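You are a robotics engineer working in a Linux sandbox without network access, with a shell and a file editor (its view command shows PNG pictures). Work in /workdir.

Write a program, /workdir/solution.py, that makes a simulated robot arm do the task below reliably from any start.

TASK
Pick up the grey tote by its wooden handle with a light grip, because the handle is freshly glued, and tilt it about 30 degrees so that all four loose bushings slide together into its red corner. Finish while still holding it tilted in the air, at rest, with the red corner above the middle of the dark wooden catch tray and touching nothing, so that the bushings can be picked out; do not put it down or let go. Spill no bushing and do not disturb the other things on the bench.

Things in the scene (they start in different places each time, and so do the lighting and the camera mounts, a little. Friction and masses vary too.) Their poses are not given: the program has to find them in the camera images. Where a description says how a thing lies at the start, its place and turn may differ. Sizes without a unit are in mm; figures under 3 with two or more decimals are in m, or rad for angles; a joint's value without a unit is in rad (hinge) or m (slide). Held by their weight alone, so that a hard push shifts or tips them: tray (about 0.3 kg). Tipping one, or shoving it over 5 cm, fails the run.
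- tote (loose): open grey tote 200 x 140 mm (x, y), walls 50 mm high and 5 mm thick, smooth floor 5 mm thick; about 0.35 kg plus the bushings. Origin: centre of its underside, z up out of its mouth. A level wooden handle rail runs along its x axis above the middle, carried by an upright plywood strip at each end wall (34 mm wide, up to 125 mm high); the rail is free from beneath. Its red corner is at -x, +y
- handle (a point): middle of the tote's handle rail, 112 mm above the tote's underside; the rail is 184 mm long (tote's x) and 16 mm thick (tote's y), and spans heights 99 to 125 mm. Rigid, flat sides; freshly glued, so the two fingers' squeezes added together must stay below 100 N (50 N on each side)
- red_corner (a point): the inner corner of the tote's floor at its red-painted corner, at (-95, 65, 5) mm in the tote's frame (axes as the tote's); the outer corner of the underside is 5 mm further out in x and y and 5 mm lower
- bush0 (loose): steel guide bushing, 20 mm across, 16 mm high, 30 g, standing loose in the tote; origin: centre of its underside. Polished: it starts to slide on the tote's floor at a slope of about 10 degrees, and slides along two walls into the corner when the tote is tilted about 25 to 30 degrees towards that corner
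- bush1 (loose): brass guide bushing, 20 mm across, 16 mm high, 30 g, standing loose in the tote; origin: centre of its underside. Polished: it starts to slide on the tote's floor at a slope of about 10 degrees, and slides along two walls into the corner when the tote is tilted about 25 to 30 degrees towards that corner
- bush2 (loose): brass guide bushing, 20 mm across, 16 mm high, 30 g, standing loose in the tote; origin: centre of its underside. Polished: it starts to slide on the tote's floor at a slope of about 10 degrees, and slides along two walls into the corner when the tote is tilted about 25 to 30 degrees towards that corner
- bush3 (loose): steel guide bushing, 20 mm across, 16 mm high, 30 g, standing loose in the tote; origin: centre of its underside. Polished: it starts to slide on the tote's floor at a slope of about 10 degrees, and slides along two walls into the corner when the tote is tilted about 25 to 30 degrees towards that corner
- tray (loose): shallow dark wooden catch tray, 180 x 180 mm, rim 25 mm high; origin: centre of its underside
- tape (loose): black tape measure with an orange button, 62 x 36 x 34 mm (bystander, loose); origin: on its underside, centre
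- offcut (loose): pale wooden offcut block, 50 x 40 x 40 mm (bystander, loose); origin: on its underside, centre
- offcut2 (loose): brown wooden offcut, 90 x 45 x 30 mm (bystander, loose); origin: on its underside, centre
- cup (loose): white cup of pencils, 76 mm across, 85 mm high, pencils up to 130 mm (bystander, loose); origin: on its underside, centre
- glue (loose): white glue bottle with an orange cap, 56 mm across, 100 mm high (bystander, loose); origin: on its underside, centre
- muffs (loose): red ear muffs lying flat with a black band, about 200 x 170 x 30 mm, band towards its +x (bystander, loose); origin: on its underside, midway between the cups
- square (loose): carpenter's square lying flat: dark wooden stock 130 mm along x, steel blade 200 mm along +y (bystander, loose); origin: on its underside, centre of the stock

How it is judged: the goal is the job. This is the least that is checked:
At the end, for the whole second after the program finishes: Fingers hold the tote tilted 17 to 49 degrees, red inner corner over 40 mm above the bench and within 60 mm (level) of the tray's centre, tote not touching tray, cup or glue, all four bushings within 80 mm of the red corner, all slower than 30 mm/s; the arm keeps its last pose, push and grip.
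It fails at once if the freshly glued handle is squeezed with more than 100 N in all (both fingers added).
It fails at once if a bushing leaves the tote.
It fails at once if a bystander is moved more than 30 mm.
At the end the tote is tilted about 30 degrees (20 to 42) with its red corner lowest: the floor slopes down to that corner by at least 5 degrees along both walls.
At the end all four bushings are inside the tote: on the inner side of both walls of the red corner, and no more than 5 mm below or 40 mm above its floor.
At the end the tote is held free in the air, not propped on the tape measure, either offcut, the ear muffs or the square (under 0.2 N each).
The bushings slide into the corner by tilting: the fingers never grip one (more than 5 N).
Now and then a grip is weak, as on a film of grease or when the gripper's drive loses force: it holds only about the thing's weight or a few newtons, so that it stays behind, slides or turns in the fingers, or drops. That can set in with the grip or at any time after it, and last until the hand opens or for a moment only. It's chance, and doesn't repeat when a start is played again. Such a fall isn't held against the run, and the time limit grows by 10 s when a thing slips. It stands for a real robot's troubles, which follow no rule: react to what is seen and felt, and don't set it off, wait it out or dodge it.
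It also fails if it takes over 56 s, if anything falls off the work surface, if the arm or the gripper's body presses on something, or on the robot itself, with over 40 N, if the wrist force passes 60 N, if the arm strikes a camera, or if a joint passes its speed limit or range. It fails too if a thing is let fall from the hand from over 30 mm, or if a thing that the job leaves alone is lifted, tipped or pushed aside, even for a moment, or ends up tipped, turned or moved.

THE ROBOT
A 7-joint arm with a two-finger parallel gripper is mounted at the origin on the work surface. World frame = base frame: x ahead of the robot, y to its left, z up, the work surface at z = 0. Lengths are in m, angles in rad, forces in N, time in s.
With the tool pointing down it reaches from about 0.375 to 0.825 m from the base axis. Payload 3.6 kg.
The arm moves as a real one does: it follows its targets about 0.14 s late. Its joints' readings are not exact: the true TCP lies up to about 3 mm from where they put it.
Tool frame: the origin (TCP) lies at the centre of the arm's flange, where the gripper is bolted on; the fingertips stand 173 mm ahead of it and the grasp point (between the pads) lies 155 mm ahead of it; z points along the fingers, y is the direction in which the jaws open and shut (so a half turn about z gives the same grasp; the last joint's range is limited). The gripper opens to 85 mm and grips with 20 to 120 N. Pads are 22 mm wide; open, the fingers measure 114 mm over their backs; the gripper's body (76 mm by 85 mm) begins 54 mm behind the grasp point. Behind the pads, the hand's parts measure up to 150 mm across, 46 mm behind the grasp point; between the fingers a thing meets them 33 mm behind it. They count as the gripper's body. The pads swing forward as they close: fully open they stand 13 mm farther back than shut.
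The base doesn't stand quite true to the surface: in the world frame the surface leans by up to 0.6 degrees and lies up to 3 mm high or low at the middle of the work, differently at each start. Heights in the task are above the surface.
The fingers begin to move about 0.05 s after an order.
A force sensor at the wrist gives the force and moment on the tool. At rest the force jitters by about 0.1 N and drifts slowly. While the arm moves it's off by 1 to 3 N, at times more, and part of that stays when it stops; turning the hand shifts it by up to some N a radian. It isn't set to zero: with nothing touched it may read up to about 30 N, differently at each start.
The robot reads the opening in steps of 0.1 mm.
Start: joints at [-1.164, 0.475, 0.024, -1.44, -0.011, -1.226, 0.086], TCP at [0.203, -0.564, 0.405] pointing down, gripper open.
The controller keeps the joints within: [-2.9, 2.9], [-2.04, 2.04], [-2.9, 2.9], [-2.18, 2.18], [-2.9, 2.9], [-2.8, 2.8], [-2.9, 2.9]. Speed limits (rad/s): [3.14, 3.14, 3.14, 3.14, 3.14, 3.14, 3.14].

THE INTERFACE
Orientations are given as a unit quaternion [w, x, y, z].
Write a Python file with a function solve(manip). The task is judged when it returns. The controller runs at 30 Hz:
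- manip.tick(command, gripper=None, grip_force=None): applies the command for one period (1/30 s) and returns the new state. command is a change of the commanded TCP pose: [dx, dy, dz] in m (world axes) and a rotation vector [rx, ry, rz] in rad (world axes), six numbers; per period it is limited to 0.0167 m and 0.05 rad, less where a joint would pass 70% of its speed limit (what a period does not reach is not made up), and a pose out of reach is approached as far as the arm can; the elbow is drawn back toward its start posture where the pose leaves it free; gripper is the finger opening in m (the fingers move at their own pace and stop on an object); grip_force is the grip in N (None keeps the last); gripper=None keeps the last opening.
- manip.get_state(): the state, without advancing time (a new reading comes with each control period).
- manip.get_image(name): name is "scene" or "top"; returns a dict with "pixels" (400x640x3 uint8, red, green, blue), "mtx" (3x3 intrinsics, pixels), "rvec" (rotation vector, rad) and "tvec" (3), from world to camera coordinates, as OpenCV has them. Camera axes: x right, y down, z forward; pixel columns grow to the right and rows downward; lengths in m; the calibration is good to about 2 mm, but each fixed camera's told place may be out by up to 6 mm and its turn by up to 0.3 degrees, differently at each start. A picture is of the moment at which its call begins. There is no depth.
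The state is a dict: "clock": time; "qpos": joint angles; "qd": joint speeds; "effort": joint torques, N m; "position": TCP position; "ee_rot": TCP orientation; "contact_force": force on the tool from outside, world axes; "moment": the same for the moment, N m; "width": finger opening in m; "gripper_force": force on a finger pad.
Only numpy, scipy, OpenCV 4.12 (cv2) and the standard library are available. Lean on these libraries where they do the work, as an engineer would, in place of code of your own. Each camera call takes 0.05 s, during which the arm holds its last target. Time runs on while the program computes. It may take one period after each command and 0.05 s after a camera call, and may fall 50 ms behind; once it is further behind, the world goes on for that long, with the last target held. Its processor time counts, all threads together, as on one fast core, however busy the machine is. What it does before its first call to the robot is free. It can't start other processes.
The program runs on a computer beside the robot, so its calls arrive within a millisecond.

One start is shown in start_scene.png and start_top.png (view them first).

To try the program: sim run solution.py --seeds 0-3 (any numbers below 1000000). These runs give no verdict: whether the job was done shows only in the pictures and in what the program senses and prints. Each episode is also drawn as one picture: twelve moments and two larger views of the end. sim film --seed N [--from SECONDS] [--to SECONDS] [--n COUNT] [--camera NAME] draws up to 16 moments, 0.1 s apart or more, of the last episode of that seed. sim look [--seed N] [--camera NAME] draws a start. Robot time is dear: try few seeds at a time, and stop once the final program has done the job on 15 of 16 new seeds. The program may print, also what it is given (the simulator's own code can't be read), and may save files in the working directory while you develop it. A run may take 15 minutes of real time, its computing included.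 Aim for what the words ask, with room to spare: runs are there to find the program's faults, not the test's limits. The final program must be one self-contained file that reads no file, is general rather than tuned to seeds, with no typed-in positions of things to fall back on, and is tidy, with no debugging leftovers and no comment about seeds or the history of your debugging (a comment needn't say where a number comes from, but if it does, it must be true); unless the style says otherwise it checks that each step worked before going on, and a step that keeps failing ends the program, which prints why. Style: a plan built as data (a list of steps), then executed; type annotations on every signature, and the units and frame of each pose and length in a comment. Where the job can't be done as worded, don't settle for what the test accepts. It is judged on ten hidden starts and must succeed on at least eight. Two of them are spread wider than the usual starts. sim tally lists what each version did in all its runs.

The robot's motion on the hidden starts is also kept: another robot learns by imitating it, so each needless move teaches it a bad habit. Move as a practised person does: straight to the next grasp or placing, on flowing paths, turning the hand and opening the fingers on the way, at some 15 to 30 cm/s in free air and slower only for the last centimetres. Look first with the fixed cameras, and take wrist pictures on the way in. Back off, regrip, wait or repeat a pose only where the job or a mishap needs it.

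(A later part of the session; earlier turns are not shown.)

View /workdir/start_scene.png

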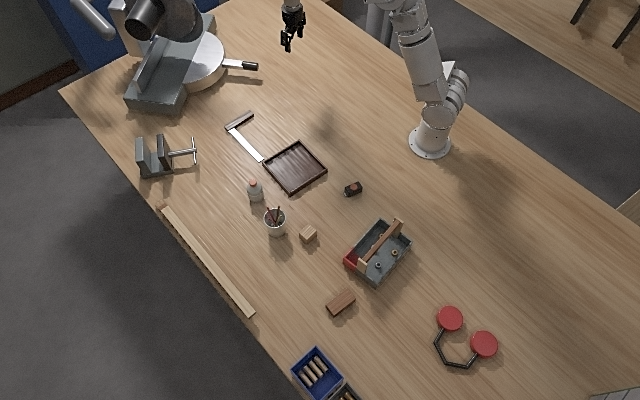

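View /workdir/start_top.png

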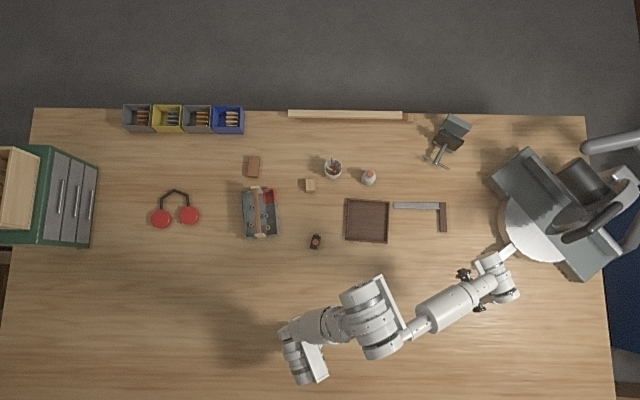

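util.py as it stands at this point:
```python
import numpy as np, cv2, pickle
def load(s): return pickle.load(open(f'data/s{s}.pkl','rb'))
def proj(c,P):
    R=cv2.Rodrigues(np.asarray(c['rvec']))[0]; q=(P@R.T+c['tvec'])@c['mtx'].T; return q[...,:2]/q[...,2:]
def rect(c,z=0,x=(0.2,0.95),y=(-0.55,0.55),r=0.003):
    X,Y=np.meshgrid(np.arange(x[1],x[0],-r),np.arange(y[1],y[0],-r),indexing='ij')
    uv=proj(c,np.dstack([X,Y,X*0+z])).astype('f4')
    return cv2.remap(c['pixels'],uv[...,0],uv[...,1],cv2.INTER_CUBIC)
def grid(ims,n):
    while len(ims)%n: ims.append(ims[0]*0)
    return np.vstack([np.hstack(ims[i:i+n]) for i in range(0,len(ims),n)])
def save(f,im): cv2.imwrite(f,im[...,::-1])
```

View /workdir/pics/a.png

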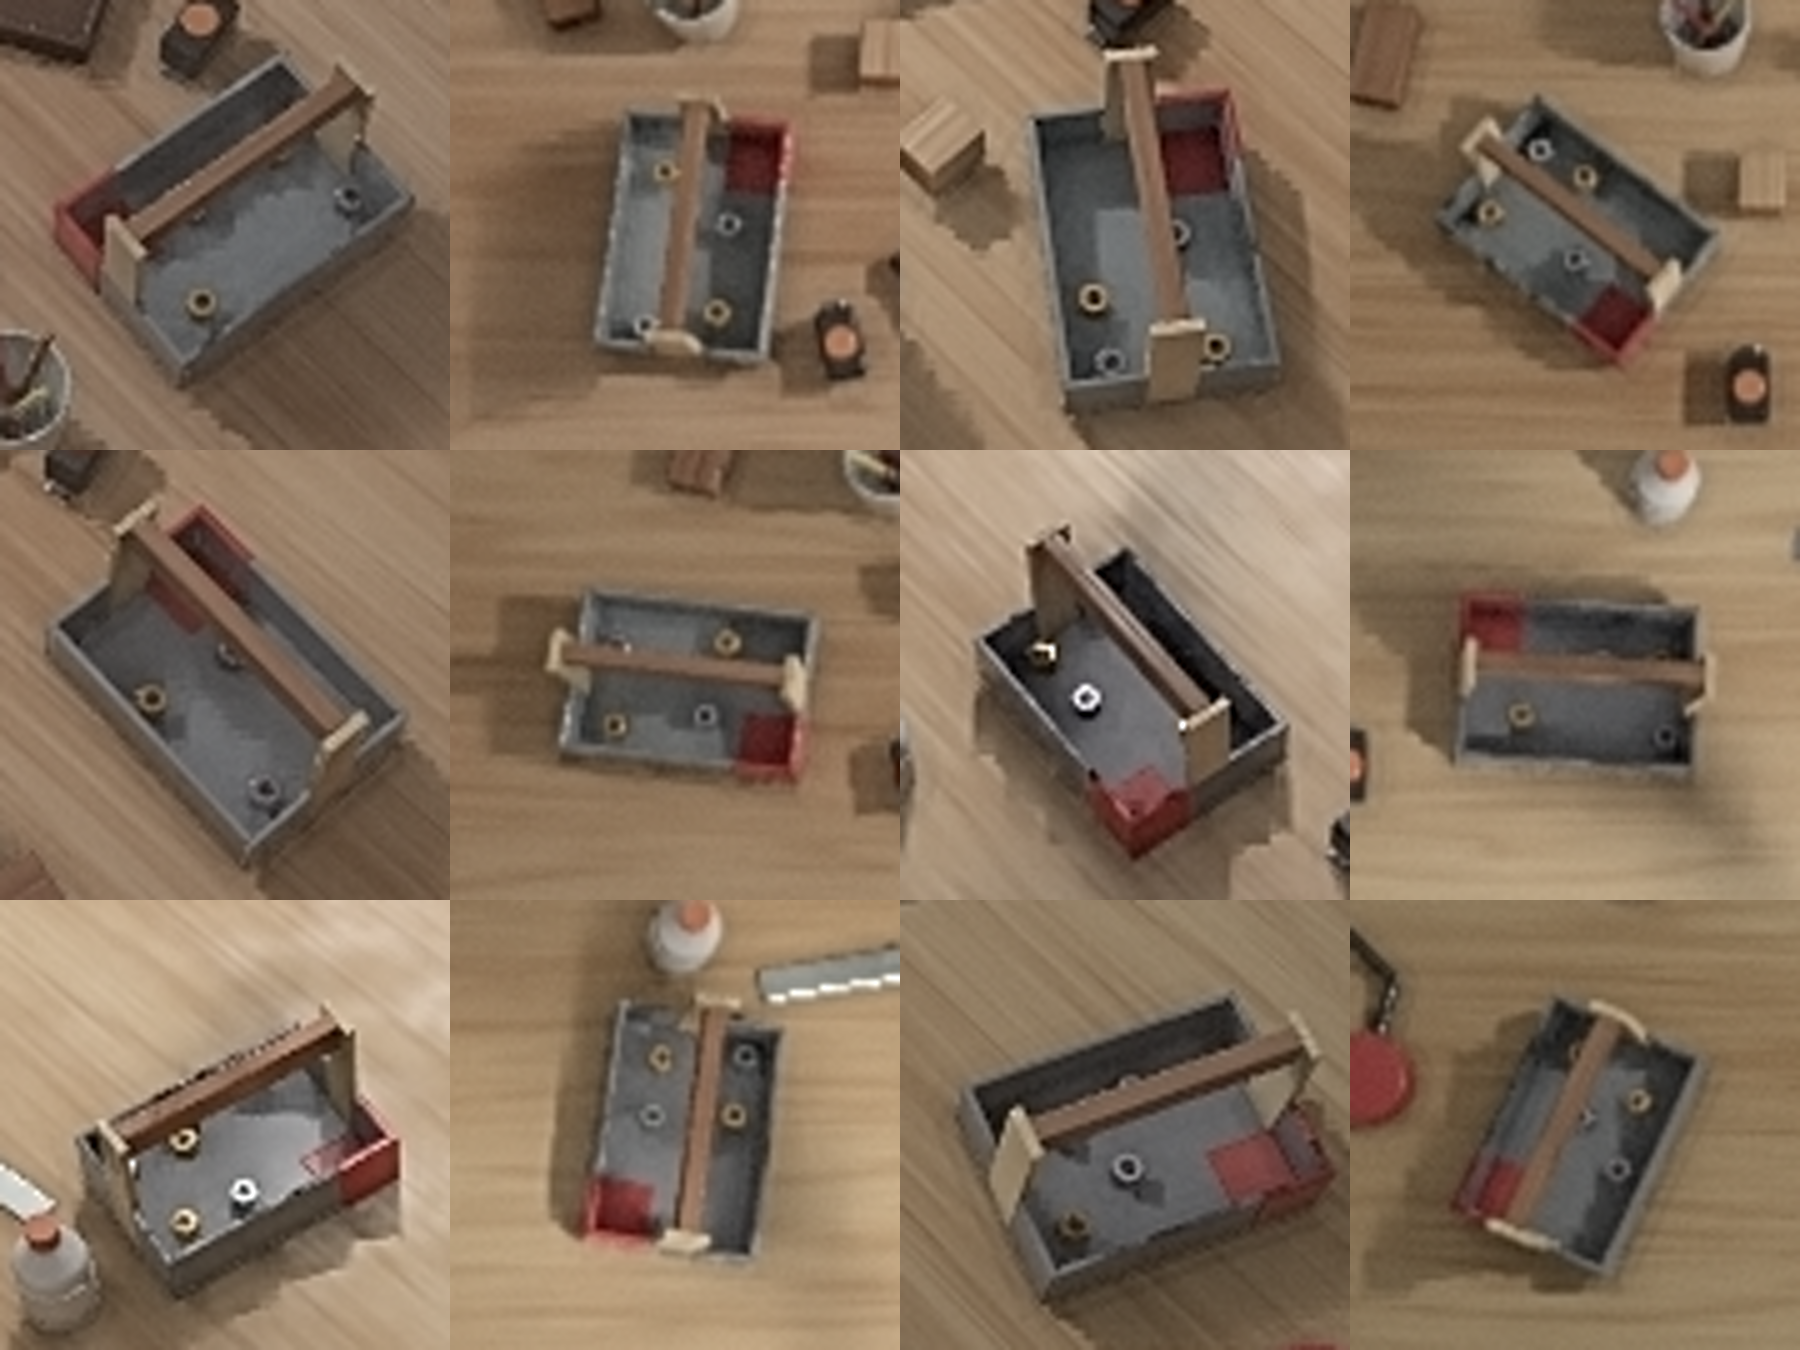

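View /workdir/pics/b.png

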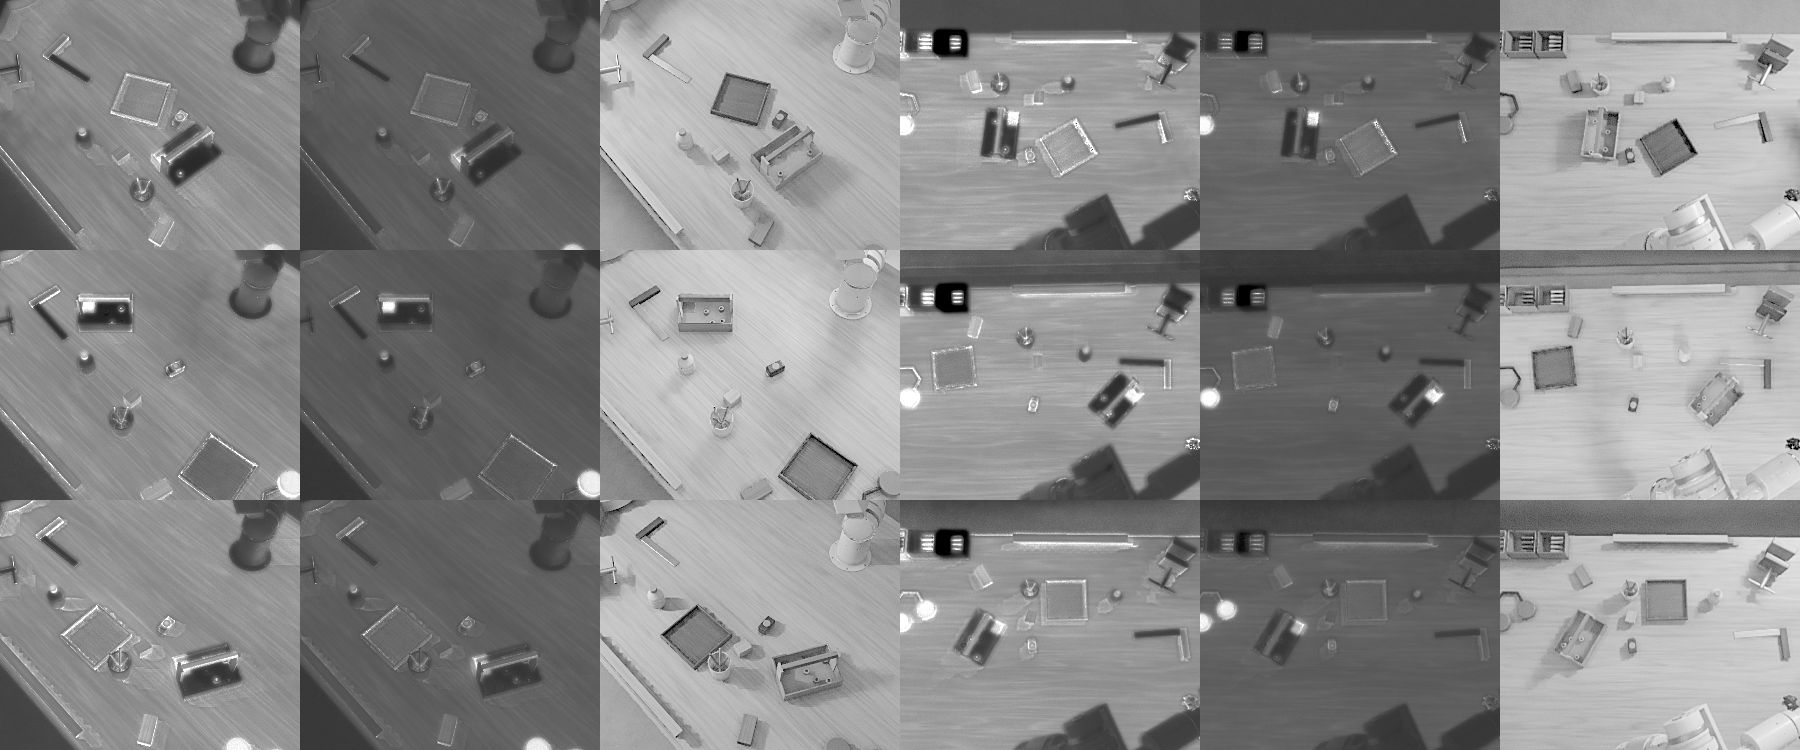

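```bash
cd /workdir; cat > proto.py <<'E'
import numpy as np, cv2, time
from scipy.spatial.transform import Rotation as Rot
cv2.setNumThreads(1)
SIG=1.5
class View:
    def __init__(s,c):
        s.px=c['pixels']; s.K=np.asarray(c['mtx']); s.R=cv2.Rodrigues(np.asarray(c['rvec'],float))[0]; s.t=np.asarray(c['tvec']).ravel(); s.eye=-s.R.T@s.t
        f=s.px.astype('f4'); s.Y=f@np.float32([.299,.587,.114]); s.C=np.dstack([f[...,0]-f[...,2],f[...,0]-f[...,1]])
        s.hue=s.C/(cv2.GaussianBlur(s.Y,(0,0),SIG)[...,None]+4)
    def proj(s,P):
        q=(P@s.R.T+s.t)@s.K.T; return q[...,:2]/q[...,2:]
    def rect(s,im,z):
        uv=s.proj(np.dstack([GX,GY,GX*0+z])).astype('f4'); return cv2.remap(im,uv,None,cv2.INTER_LINEAR,borderMode=cv2.BORDER_REPLICATE)
CELL=.006
GX,GY=np.meshgrid(np.arange(.15,1.0,CELL),np.arange(-.7,.7,CELL),indexing='ij')
def coarse(v):
    h=v.rect(v.hue,.03); b=np.median(h[20:-30].reshape(-1,2),0)
    grey=np.clip((.8*b[0]-h[...,0])/(.6*b[0]),0,1); red=np.clip((h[...,1]-b[1]-.1)/.3,0,1)
    f=np.dstack([grey,red]).astype('f4'); n=24; a,b_=np.mgrid[-n:n+1,-n:n+1]*CELL; best=(-9,)
    for yaw in np.radians(np.arange(0,360,10)):
        x=a*np.cos(yaw)+b_*np.sin(yaw); y=-a*np.sin(yaw)+b_*np.cos(yaw)
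        ins=(abs(x)<.1)&(abs(y)<.07); r=ins&(x<-.045)&(y>.018)
        T=np.dstack([(ins&~r)*np.where(abs(y)<.02,.5,1),r]).astype('f4')
        m=cv2.matchTemplate(f,T,cv2.TM_CCOEFF_NORMED); _,sc,_,(j,i)=cv2.minMaxLoc(m)
        best=max(best,(sc,GX[i+n,j+n],GY[i+n,j+n],yaw))
    return best
def box(lo,hi,cls):
    out=[]
    for ax in range(3):
        for sg in (0,1):
            if ax==2 and sg==0: continue
            q=np.zeros((4,3)); q[:,ax]=(lo,hi)[sg][ax]; u,w=(ax+1)%3,(ax+2)%3
            q[:,u]=[lo[u],hi[u],hi[u],lo[u]]; q[:,w]=[lo[w],lo[w],hi[w],hi[w]]
            n=np.zeros(3); n[ax]=2*sg-1; out.append((q/1000,n,cls))
    return out
def model(rx=-45,ry=17,fx=-45,fy=17,pz=5,inner=0,px=100):
    G,R,H,P=0,1,2,3
    F=box((-95,-65,0),(95,65,5),G)[-1:]+box((-95,fy,0),(fx,65,5),R)[-1:]
    F+=[(q,-n,c) for q,n,c in box((-95,-65,5),(95,65,50),G)[:4]]
    rb=box((-100,65,0),(rx,70,50),R); re=box((-100,ry,0),(-95,70,50),R)
    if inner: F+=[rb[2],re[1]]
    F+=box((-100,-70,0),(100,70,50),G)[:4]
    for lo,hi in (((-100,-70,0),(100,-65,50)),((-100,65,0),(100,70,50)),((-100,-70,0),(-95,70,50)),((95,-70,0),(100,70,50))): F+=box(lo,hi,G)[-1:]
    F+=[rb[3],rb[4],re[0],re[4]]
    a=box((-px,-17,pz),(-92,17,125),P); b=box((92,-17,pz),(px,17,125),P)
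    a2=box((-px,-17,50),(-92,17,125),P); b2=box((92,-17,50),(px,17,125),P)
    F+=[a[1],b[0]]+box((-92,-8,99),(92,8,125),H)[2:]+[a[0],b[1]]+a2[2:]+b2[2:]
    return np.array([f[0] for f in F]),np.array([f[1] for f in F]),np.array([f[2] for f in F])
M=model(); INK=(np.eye(4)*255).tolist(); S=4
def basis(v,roi,R,p):
    x0,y0,x1,y1=roi; Q,N,C=M
    e=R.T@(v.eye-p); vis=((e-Q[:,0])*N).sum(1)>0
    uv=np.round(((v.proj(Q@R.T+p)-[x0,y0]+.5)*S-.5)*16).astype('i4')
    im=np.zeros(((y1-y0)*S,(x1-x0)*S,4),'u1')
    for q,c in zip(uv[vis],C[vis]): cv2.fillConvexPoly(im,q,INK[c],cv2.LINE_8,4)
    m=cv2.resize(im,(x1-x0,y1-y0),interpolation=cv2.INTER_AREA).astype('f4')/255
    m=np.dstack([m,1-m.sum(2)])
    return cv2.GaussianBlur(m*v.Y[y0:y1,x0:x1,None],(0,0),SIG).reshape(-1,5)
def fit(views,R,p,dof=(0,1,5),it=12):
    rois=[]
    for v in views:
        uv=v.proj(M[0].reshape(-1,3)@R.T+p); rois.append((*np.maximum(uv.min(0)-8,0).astype(int),*np.minimum(uv.max(0)+9,[640,400]).astype(int)))
    def mv(d): return Rot.from_rotvec(d[3:]).as_matrix()@R,p+d[:3]
    h=np.array([.0015]*3+[.015]*3)
    for _ in range(it):
        J=[];r=[];ks=[];dbg=[];cost=[]
        for v,roi in zip(views,rois):
            x0,y0,x1,y1=roi; C=v.C[y0:y1,x0:x1].reshape(-1,2); B=basis(v,roi,R,p); w=np.ones((len(B),1))
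            for _ in range(2):
                k=np.linalg.lstsq(B*w,C*w,rcond=None)[0]; e=C-B@k; w=1/np.sqrt(1+(e**2).sum(1,keepdims=True)/64)
            J.append(np.array([((basis(v,roi,*mv(np.eye(6)[i]*h))-B)@k*w).ravel() for i in dof]).T); r.append((e*w).ravel()); ks.append(k)
            dbg.append([a.reshape(y1-y0,x1-x0,2) for a in (C,B@k)]); cost.append(np.log1p((e**2).sum(1)/64).mean())
        d=np.zeros(6); d[list(dof)]=np.linalg.lstsq(np.vstack(J),np.hstack(r),rcond=None)[0]; R,p=mv(d*h)
        if abs(d).max()<.1: break
    return R,p,np.mean(cost),ks,dbg
def tray(v):
    L=np.log(v.rect(v.Y,.02)+4); h=v.rect(v.hue,.02); b=np.median(h[20:-30].reshape(-1,2),0)
    bg=cv2.morphologyEx(cv2.blur(L,(3,3)),cv2.MORPH_CLOSE,np.ones((41,41),'u1'))
    f=(np.clip((bg-L-.1)/.4,0,1)*(h[...,0]>.45*b[0])*(h[...,1]<b[1]+.4)).astype('f4')
    n=24; a,b_=np.mgrid[-n:n+1,-n:n+1]*CELL; best=(-9,)
    for yaw in np.radians(np.arange(0,90,6)):
        x=a*np.cos(yaw)+b_*np.sin(yaw); y=-a*np.sin(yaw)+b_*np.cos(yaw)
        m=cv2.matchTemplate(f,((abs(x)<.091)&(abs(y)<.091)).astype('f4'),cv2.TM_CCOEFF_NORMED); _,sc,_,(j,i)=cv2.minMaxLoc(m)
        best=max(best,(sc,GX[i+n,j+n],GY[i+n,j+n],yaw))
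    return best
E
cat > t1.py <<'E'
from proto import *; from util import *
np.set_printoptions(precision=3,suppress=True,linewidth=200)
ims=[];out={}
for s in range(24):
    d=load(s); t=time.process_time(); V=[View(d[n]) for n in ('top','scene')]; c=coarse(V[0]); t1=time.process_time()
    R=Rot.from_euler('z',c[3]).as_matrix(); p=np.array([c[1],c[2],0]); R,p,cost,ks,_=fit(V,R,p); t2=time.process_time()
    rs=[fit([v],R,p) for v in V]; out[s]=[r[:2] for r in rs]
    print(s,np.array(c),p[:2],'diff mm',(rs[0][1]-rs[1][1])[:2]*1000,'deg %.2f'%np.degrees(Rot.from_matrix(rs[0][0]@rs[1][0].T).as_rotvec()[2]),'cost %.2f %.2f t %.2f %.2f'%(rs[0][2],rs[1][2],t1-t,t2-t1),np.array(tray(V[0])),np.array(tray(V[1]))[:3])
    if s in (0,2,5,16):
        for r in rs:
            a,b=r[4][0]
            for x in (a,b,(a-b)*2+40): ims.append(cv2.resize(np.clip(np.dstack([x[...,1],x[...,0],x[...,0]])*2.5+30,0,255).astype('u1'),(300,300)))
        print(ks[0].T,ks[1].T)
save('pics/a.png',grid(ims,6)); pickle.dump(out,open('fits.pkl','wb'))
E
OPENBLAS_NUM_THREADS=1 python3 t1.py
```

View /workdir/pics/a.png

```text
0 [0.85  0.522 0.134 2.967] [0.518 0.13 ] diff mm [20.963  4.009] deg 0.83 cost 0.35 0.36 t 0.10 0.08 [ 0.892  0.468 -0.154  0.524] [ 0.841  0.456 -0.148]
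[[0.05  0.915 0.495 0.404 0.455]
 [0.014 0.871 0.295 0.189 0.241]] [[0.039 0.577 0.455 0.322 0.375]
 [0.024 0.423 0.277 0.167 0.205]]
1 [ 0.851  0.438 -0.334  2.269] [ 0.442 -0.336] diff mm [-8.611  5.997] deg 0.97 cost 0.34 0.52 t 0.10 0.05 [0.936 0.594 0.356 0.105] [0.924 0.606 0.35 ]
2 [0.847 0.6   0.11  0.873] [0.6   0.114] diff mm [10.066 -7.203] deg -0.61 cost 0.37 0.37 t 0.09 0.04 [ 0.888  0.498 -0.226  1.047] [ 0.85   0.504 -0.196]
[[0.043 0.985 0.524 0.306 0.463]
 [0.002 0.906 0.301 0.128 0.224]] [[0.082 0.935 0.281 0.372 0.409]
 [0.033 0.849 0.145 0.178 0.206]]
3 [ 0.789  0.54  -0.262  0.524] [ 0.536 -0.256] diff mm [-3.228 -6.604] deg 0.14 cost 0.37 0.60 t 0.09 0.05 [0.841 0.558 0.104 1.361] [0.777 0.564 0.104]
4 [0.843 0.522 0.212 1.396] [0.519 0.214] diff mm [4.843 0.162] deg -0.22 cost 0.26 0.37 t 0.08 0.06 [ 0.866  0.498 -0.136  1.466] [ 0.815  0.498 -0.136]
5 [ 0.849  0.516 -0.238  4.712] [ 0.511 -0.237] diff mm [-1.894 -0.216] deg 1.12 cost 0.21 0.60 t 0.09 0.05 [0.95  0.528 0.296 1.361] [0.898 0.528 0.296]
[[0.04  1.109 0.481 0.387 0.393]
 [0.027 1.06  0.287 0.181 0.173]] [[0.021 0.863 0.268 0.428 0.29 ]
 [0.034 0.787 0.173 0.216 0.141]]
6 [0.769 0.51  0.218 2.618] [0.506 0.216] diff mm [-1.63  -1.405] deg 1.02 cost 0.22 0.28 t 0.09 0.04 [ 0.867  0.672 -0.142  0.   ] [ 0.829  0.684 -0.142]
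7 [ 0.846  0.576 -0.244  1.745] [ 0.569 -0.245] diff mm [10.168 -3.333] deg 0.05 cost 0.29 0.48 t 0.09 0.04 [0.87  0.612 0.218 0.314] [0.848 0.612 0.224]
8 [0.828 0.498 0.158 2.443] [0.501 0.153] diff mm [-2.818  0.886] deg 0.95 cost 0.26 0.39 t 0.09 0.04 [ 0.868  0.522 -0.298  1.361] [ 0.838  0.534 -0.304]
9 [ 0.826  0.624 -0.172  2.094] [ 0.62  -0.175] diff mm [ 9.73  -6.881] deg 0.36 cost 0.36 0.61 t 0.08 0.06 [0.919 0.594 0.272 0.524] [0.904 0.594 0.284]
10 [0.824 0.486 0.176 1.745] [0.484 0.179] diff mm [ 0.789 -2.558] deg -0.89 cost 0.18 0.28 t 0.08 0.04 [ 0.908  0.486 -0.328  0.209] [ 0.87   0.498 -0.328]
11 [0.837 0.564 0.104 1.047] [0.565 0.104] diff mm [-3.806  2.749] deg 0.12 cost 0.43 0.50 t 0.09 0.06 [ 0.828  0.558 -0.244  1.047] [ 0.728  0.576 -0.226]
12 [ 0.889  0.546 -0.208  5.76 ] [ 0.548 -0.21 ] diff mm [-2.013  3.335] deg 0.36 cost 0.30 0.34 t 0.08 0.03 [0.933 0.444 0.362 0.209] [0.917 0.45  0.356]
13 [ 0.82   0.504 -0.256  1.745] [ 0.499 -0.259] diff mm [9.476 1.747] deg 1.01 cost 0.29 0.54 t 0.08 0.03 [0.942 0.486 0.206 1.257] [0.902 0.486 0.212]
14 [ 0.854  0.498 -0.22   1.92 ] [ 0.494 -0.221] diff mm [-1.91  -0.383] deg 1.67 cost 0.33 0.76 t 0.09 0.03 [0.908 0.558 0.194 0.314] [0.871 0.564 0.2  ]
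15 [0.834 0.474 0.194 5.061] [0.471 0.193] diff mm [-1.686  0.843] deg -0.48 cost 0.26 0.42 t 0.08 0.04 [ 0.92   0.516 -0.124  0.   ] [ 0.741  0.528 -0.118]
16 [ 0.794  0.456 -0.34   6.109] [ 0.459 -0.338] diff mm [ -5.349 -18.177] deg 0.27 cost 0.46 0.63 t 0.08 0.03 [0.941 0.552 0.212 0.524] [0.889 0.564 0.23 ]
[[0.051 0.905 0.526 0.317 0.392]
 [0.027 0.861 0.321 0.129 0.172]] [[0.064 0.454 0.361 0.38  0.302]
 [0.033 0.43  0.202 0.172 0.138]]
17 [0.851 0.486 0.23  4.538] [0.49  0.224] diff mm [-9.15   8.785] deg -1.09 cost 0.16 0.26 t 0.08 0.07 [ 0.915  0.42  -0.19   0.419] [ 0.864  0.444 -0.202]
18 [ 0.78   0.6   -0.232  0.873] [ 0.596 -0.232] diff mm [-0.451 -1.68 ] deg -0.84 cost 0.34 0.51 t 0.08 0.04 [0.926 0.516 0.302 0.314] [0.889 0.522 0.308]
19 [ 0.824  0.522 -0.202  0.698] [ 0.519 -0.202] diff mm [8.599 4.593] deg -0.13 cost 0.23 0.39 t 0.08 0.04 [0.956 0.42  0.302 0.524] [0.894 0.414 0.302]
20 [ 0.793  0.51  -0.298  5.934] [ 0.514 -0.295] diff mm [ 0.995 -3.596] deg 1.84 cost 0.35 0.63 t 0.08 0.05 [0.93  0.414 0.212 0.105] [0.898 0.42  0.218]
21 [0.785 0.528 0.17  2.094] [0.515 0.164] diff mm [10.125  7.361] deg -0.21 cost 0.23 0.37 t 0.08 0.07 [ 0.93   0.462 -0.184  0.838] [ 0.879  0.462 -0.178]
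22 [ 0.858  0.51  -0.19   5.585] [ 0.508 -0.189] diff mm [ 7.051 -7.219] deg -0.94 cost 0.25 0.34 t 0.08 0.06 [0.892 0.54  0.272 0.209] [0.916 0.54  0.284]
23 [0.817 0.456 0.284 5.934] [0.45  0.286] diff mm [ 7.396 -6.382] deg -0.02 cost 0.27 0.29 t 0.08 0.06 [ 0.897  0.468 -0.076  1.361] [ 0.849  0.468 -0.07 ]
```

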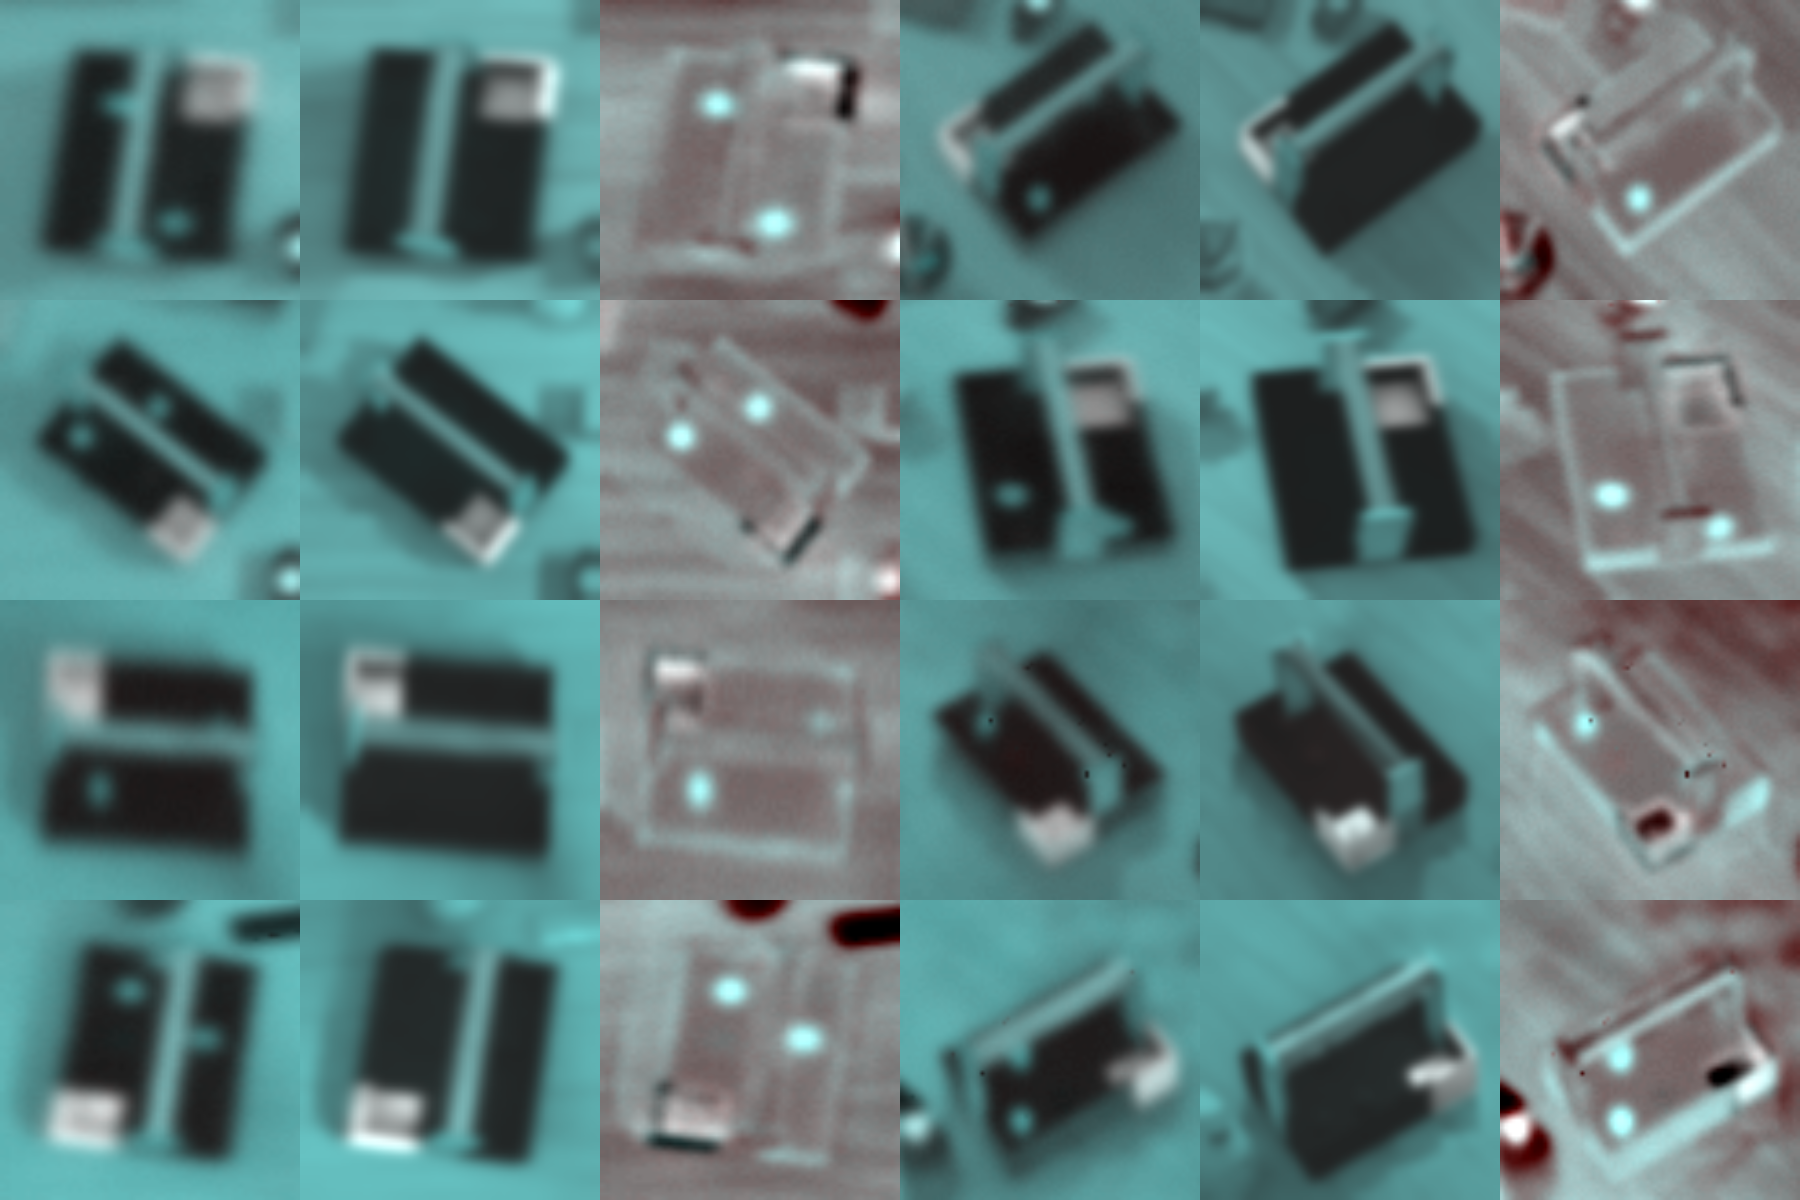

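```bash
cd /workdir; cat > t2.py <<'E'
import proto
from proto import *; from util import *
fits=pickle.load(open('fits.pkl','rb')); D={s:[View(load(s)[n]) for n in ('top','scene')] for s in range(0,24,2)}
def ev(sig=2,**k):
    proto.M=model(**k); proto.SIG=sig
    print(sig,k,np.mean([[fit([v],*fits[s][i],it=4)[2] for i,v in enumerate(D[s])] for s in D],0).round(4))
for s in (1.5,1.8,2.1,2.4): ev(s,inner=1)
ev(inner=0)
for k in (dict(rx=-40),dict(rx=-50),dict(ry=12),dict(ry=22),dict(fx=-40),dict(fx=-50),dict(fy=12),dict(fy=22),dict(pz=25),dict(pz=45)): ev(inner=1,**k)
ims=[]
for s in range(0,24,2):
    for v in D[s][1:] if s>6 else D[s]:
        u,w=v.proj(np.zeros(3)).astype(int); im=cv2.resize(v.px[w-36:w+36,u-36:u+36],None,fx=6,fy=6,interpolation=cv2.INTER_CUBIC)
        a=np.linspace(0,6.28,30)
        for q in v.proj(np.c_[.085*np.cos(a),.085*np.sin(a),a*0]): cv2.circle(im,tuple(((q-[u-36,w-36]+.5)*6).astype(int).tolist()),1,(255,0,0),-1)
        ims.append(im)
save('pics/a.png',grid(ims,4))
E
OPENBLAS_NUM_THREADS=1 python3 t2.py
```

View /workdir/pics/a.png

```text
1.5 {'inner': 1} [0.3041 0.4389]
1.8 {'inner': 1} [0.2832 0.4232]
2.1 {'inner': 1} [0.2816 0.4175]
2.4 {'inner': 1} [0.2955 0.4194]
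2 {'inner': 0} [0.2846 0.4071]
2 {'inner': 1, 'rx': -40} [0.2858 0.4225]
2 {'inner': 1, 'rx': -50} [0.2772 0.4191]
2 {'inner': 1, 'ry': 12} [0.28   0.4186]
2 {'inner': 1, 'ry': 22} [0.2793 0.4176]
2 {'inner': 1, 'fx': -40} [0.2979 0.4205]
2 {'inner': 1, 'fx': -50} [0.2823 0.423 ]
2 {'inner': 1, 'fy': 12} [0.2888 0.4158]
2 {'inner': 1, 'fy': 22} [0.2932 0.4263]
2 {'inner': 1, 'pz': 25} [0.2812 0.426 ]
2 {'inner': 1, 'pz': 45} [0.2844 0.4364]
```

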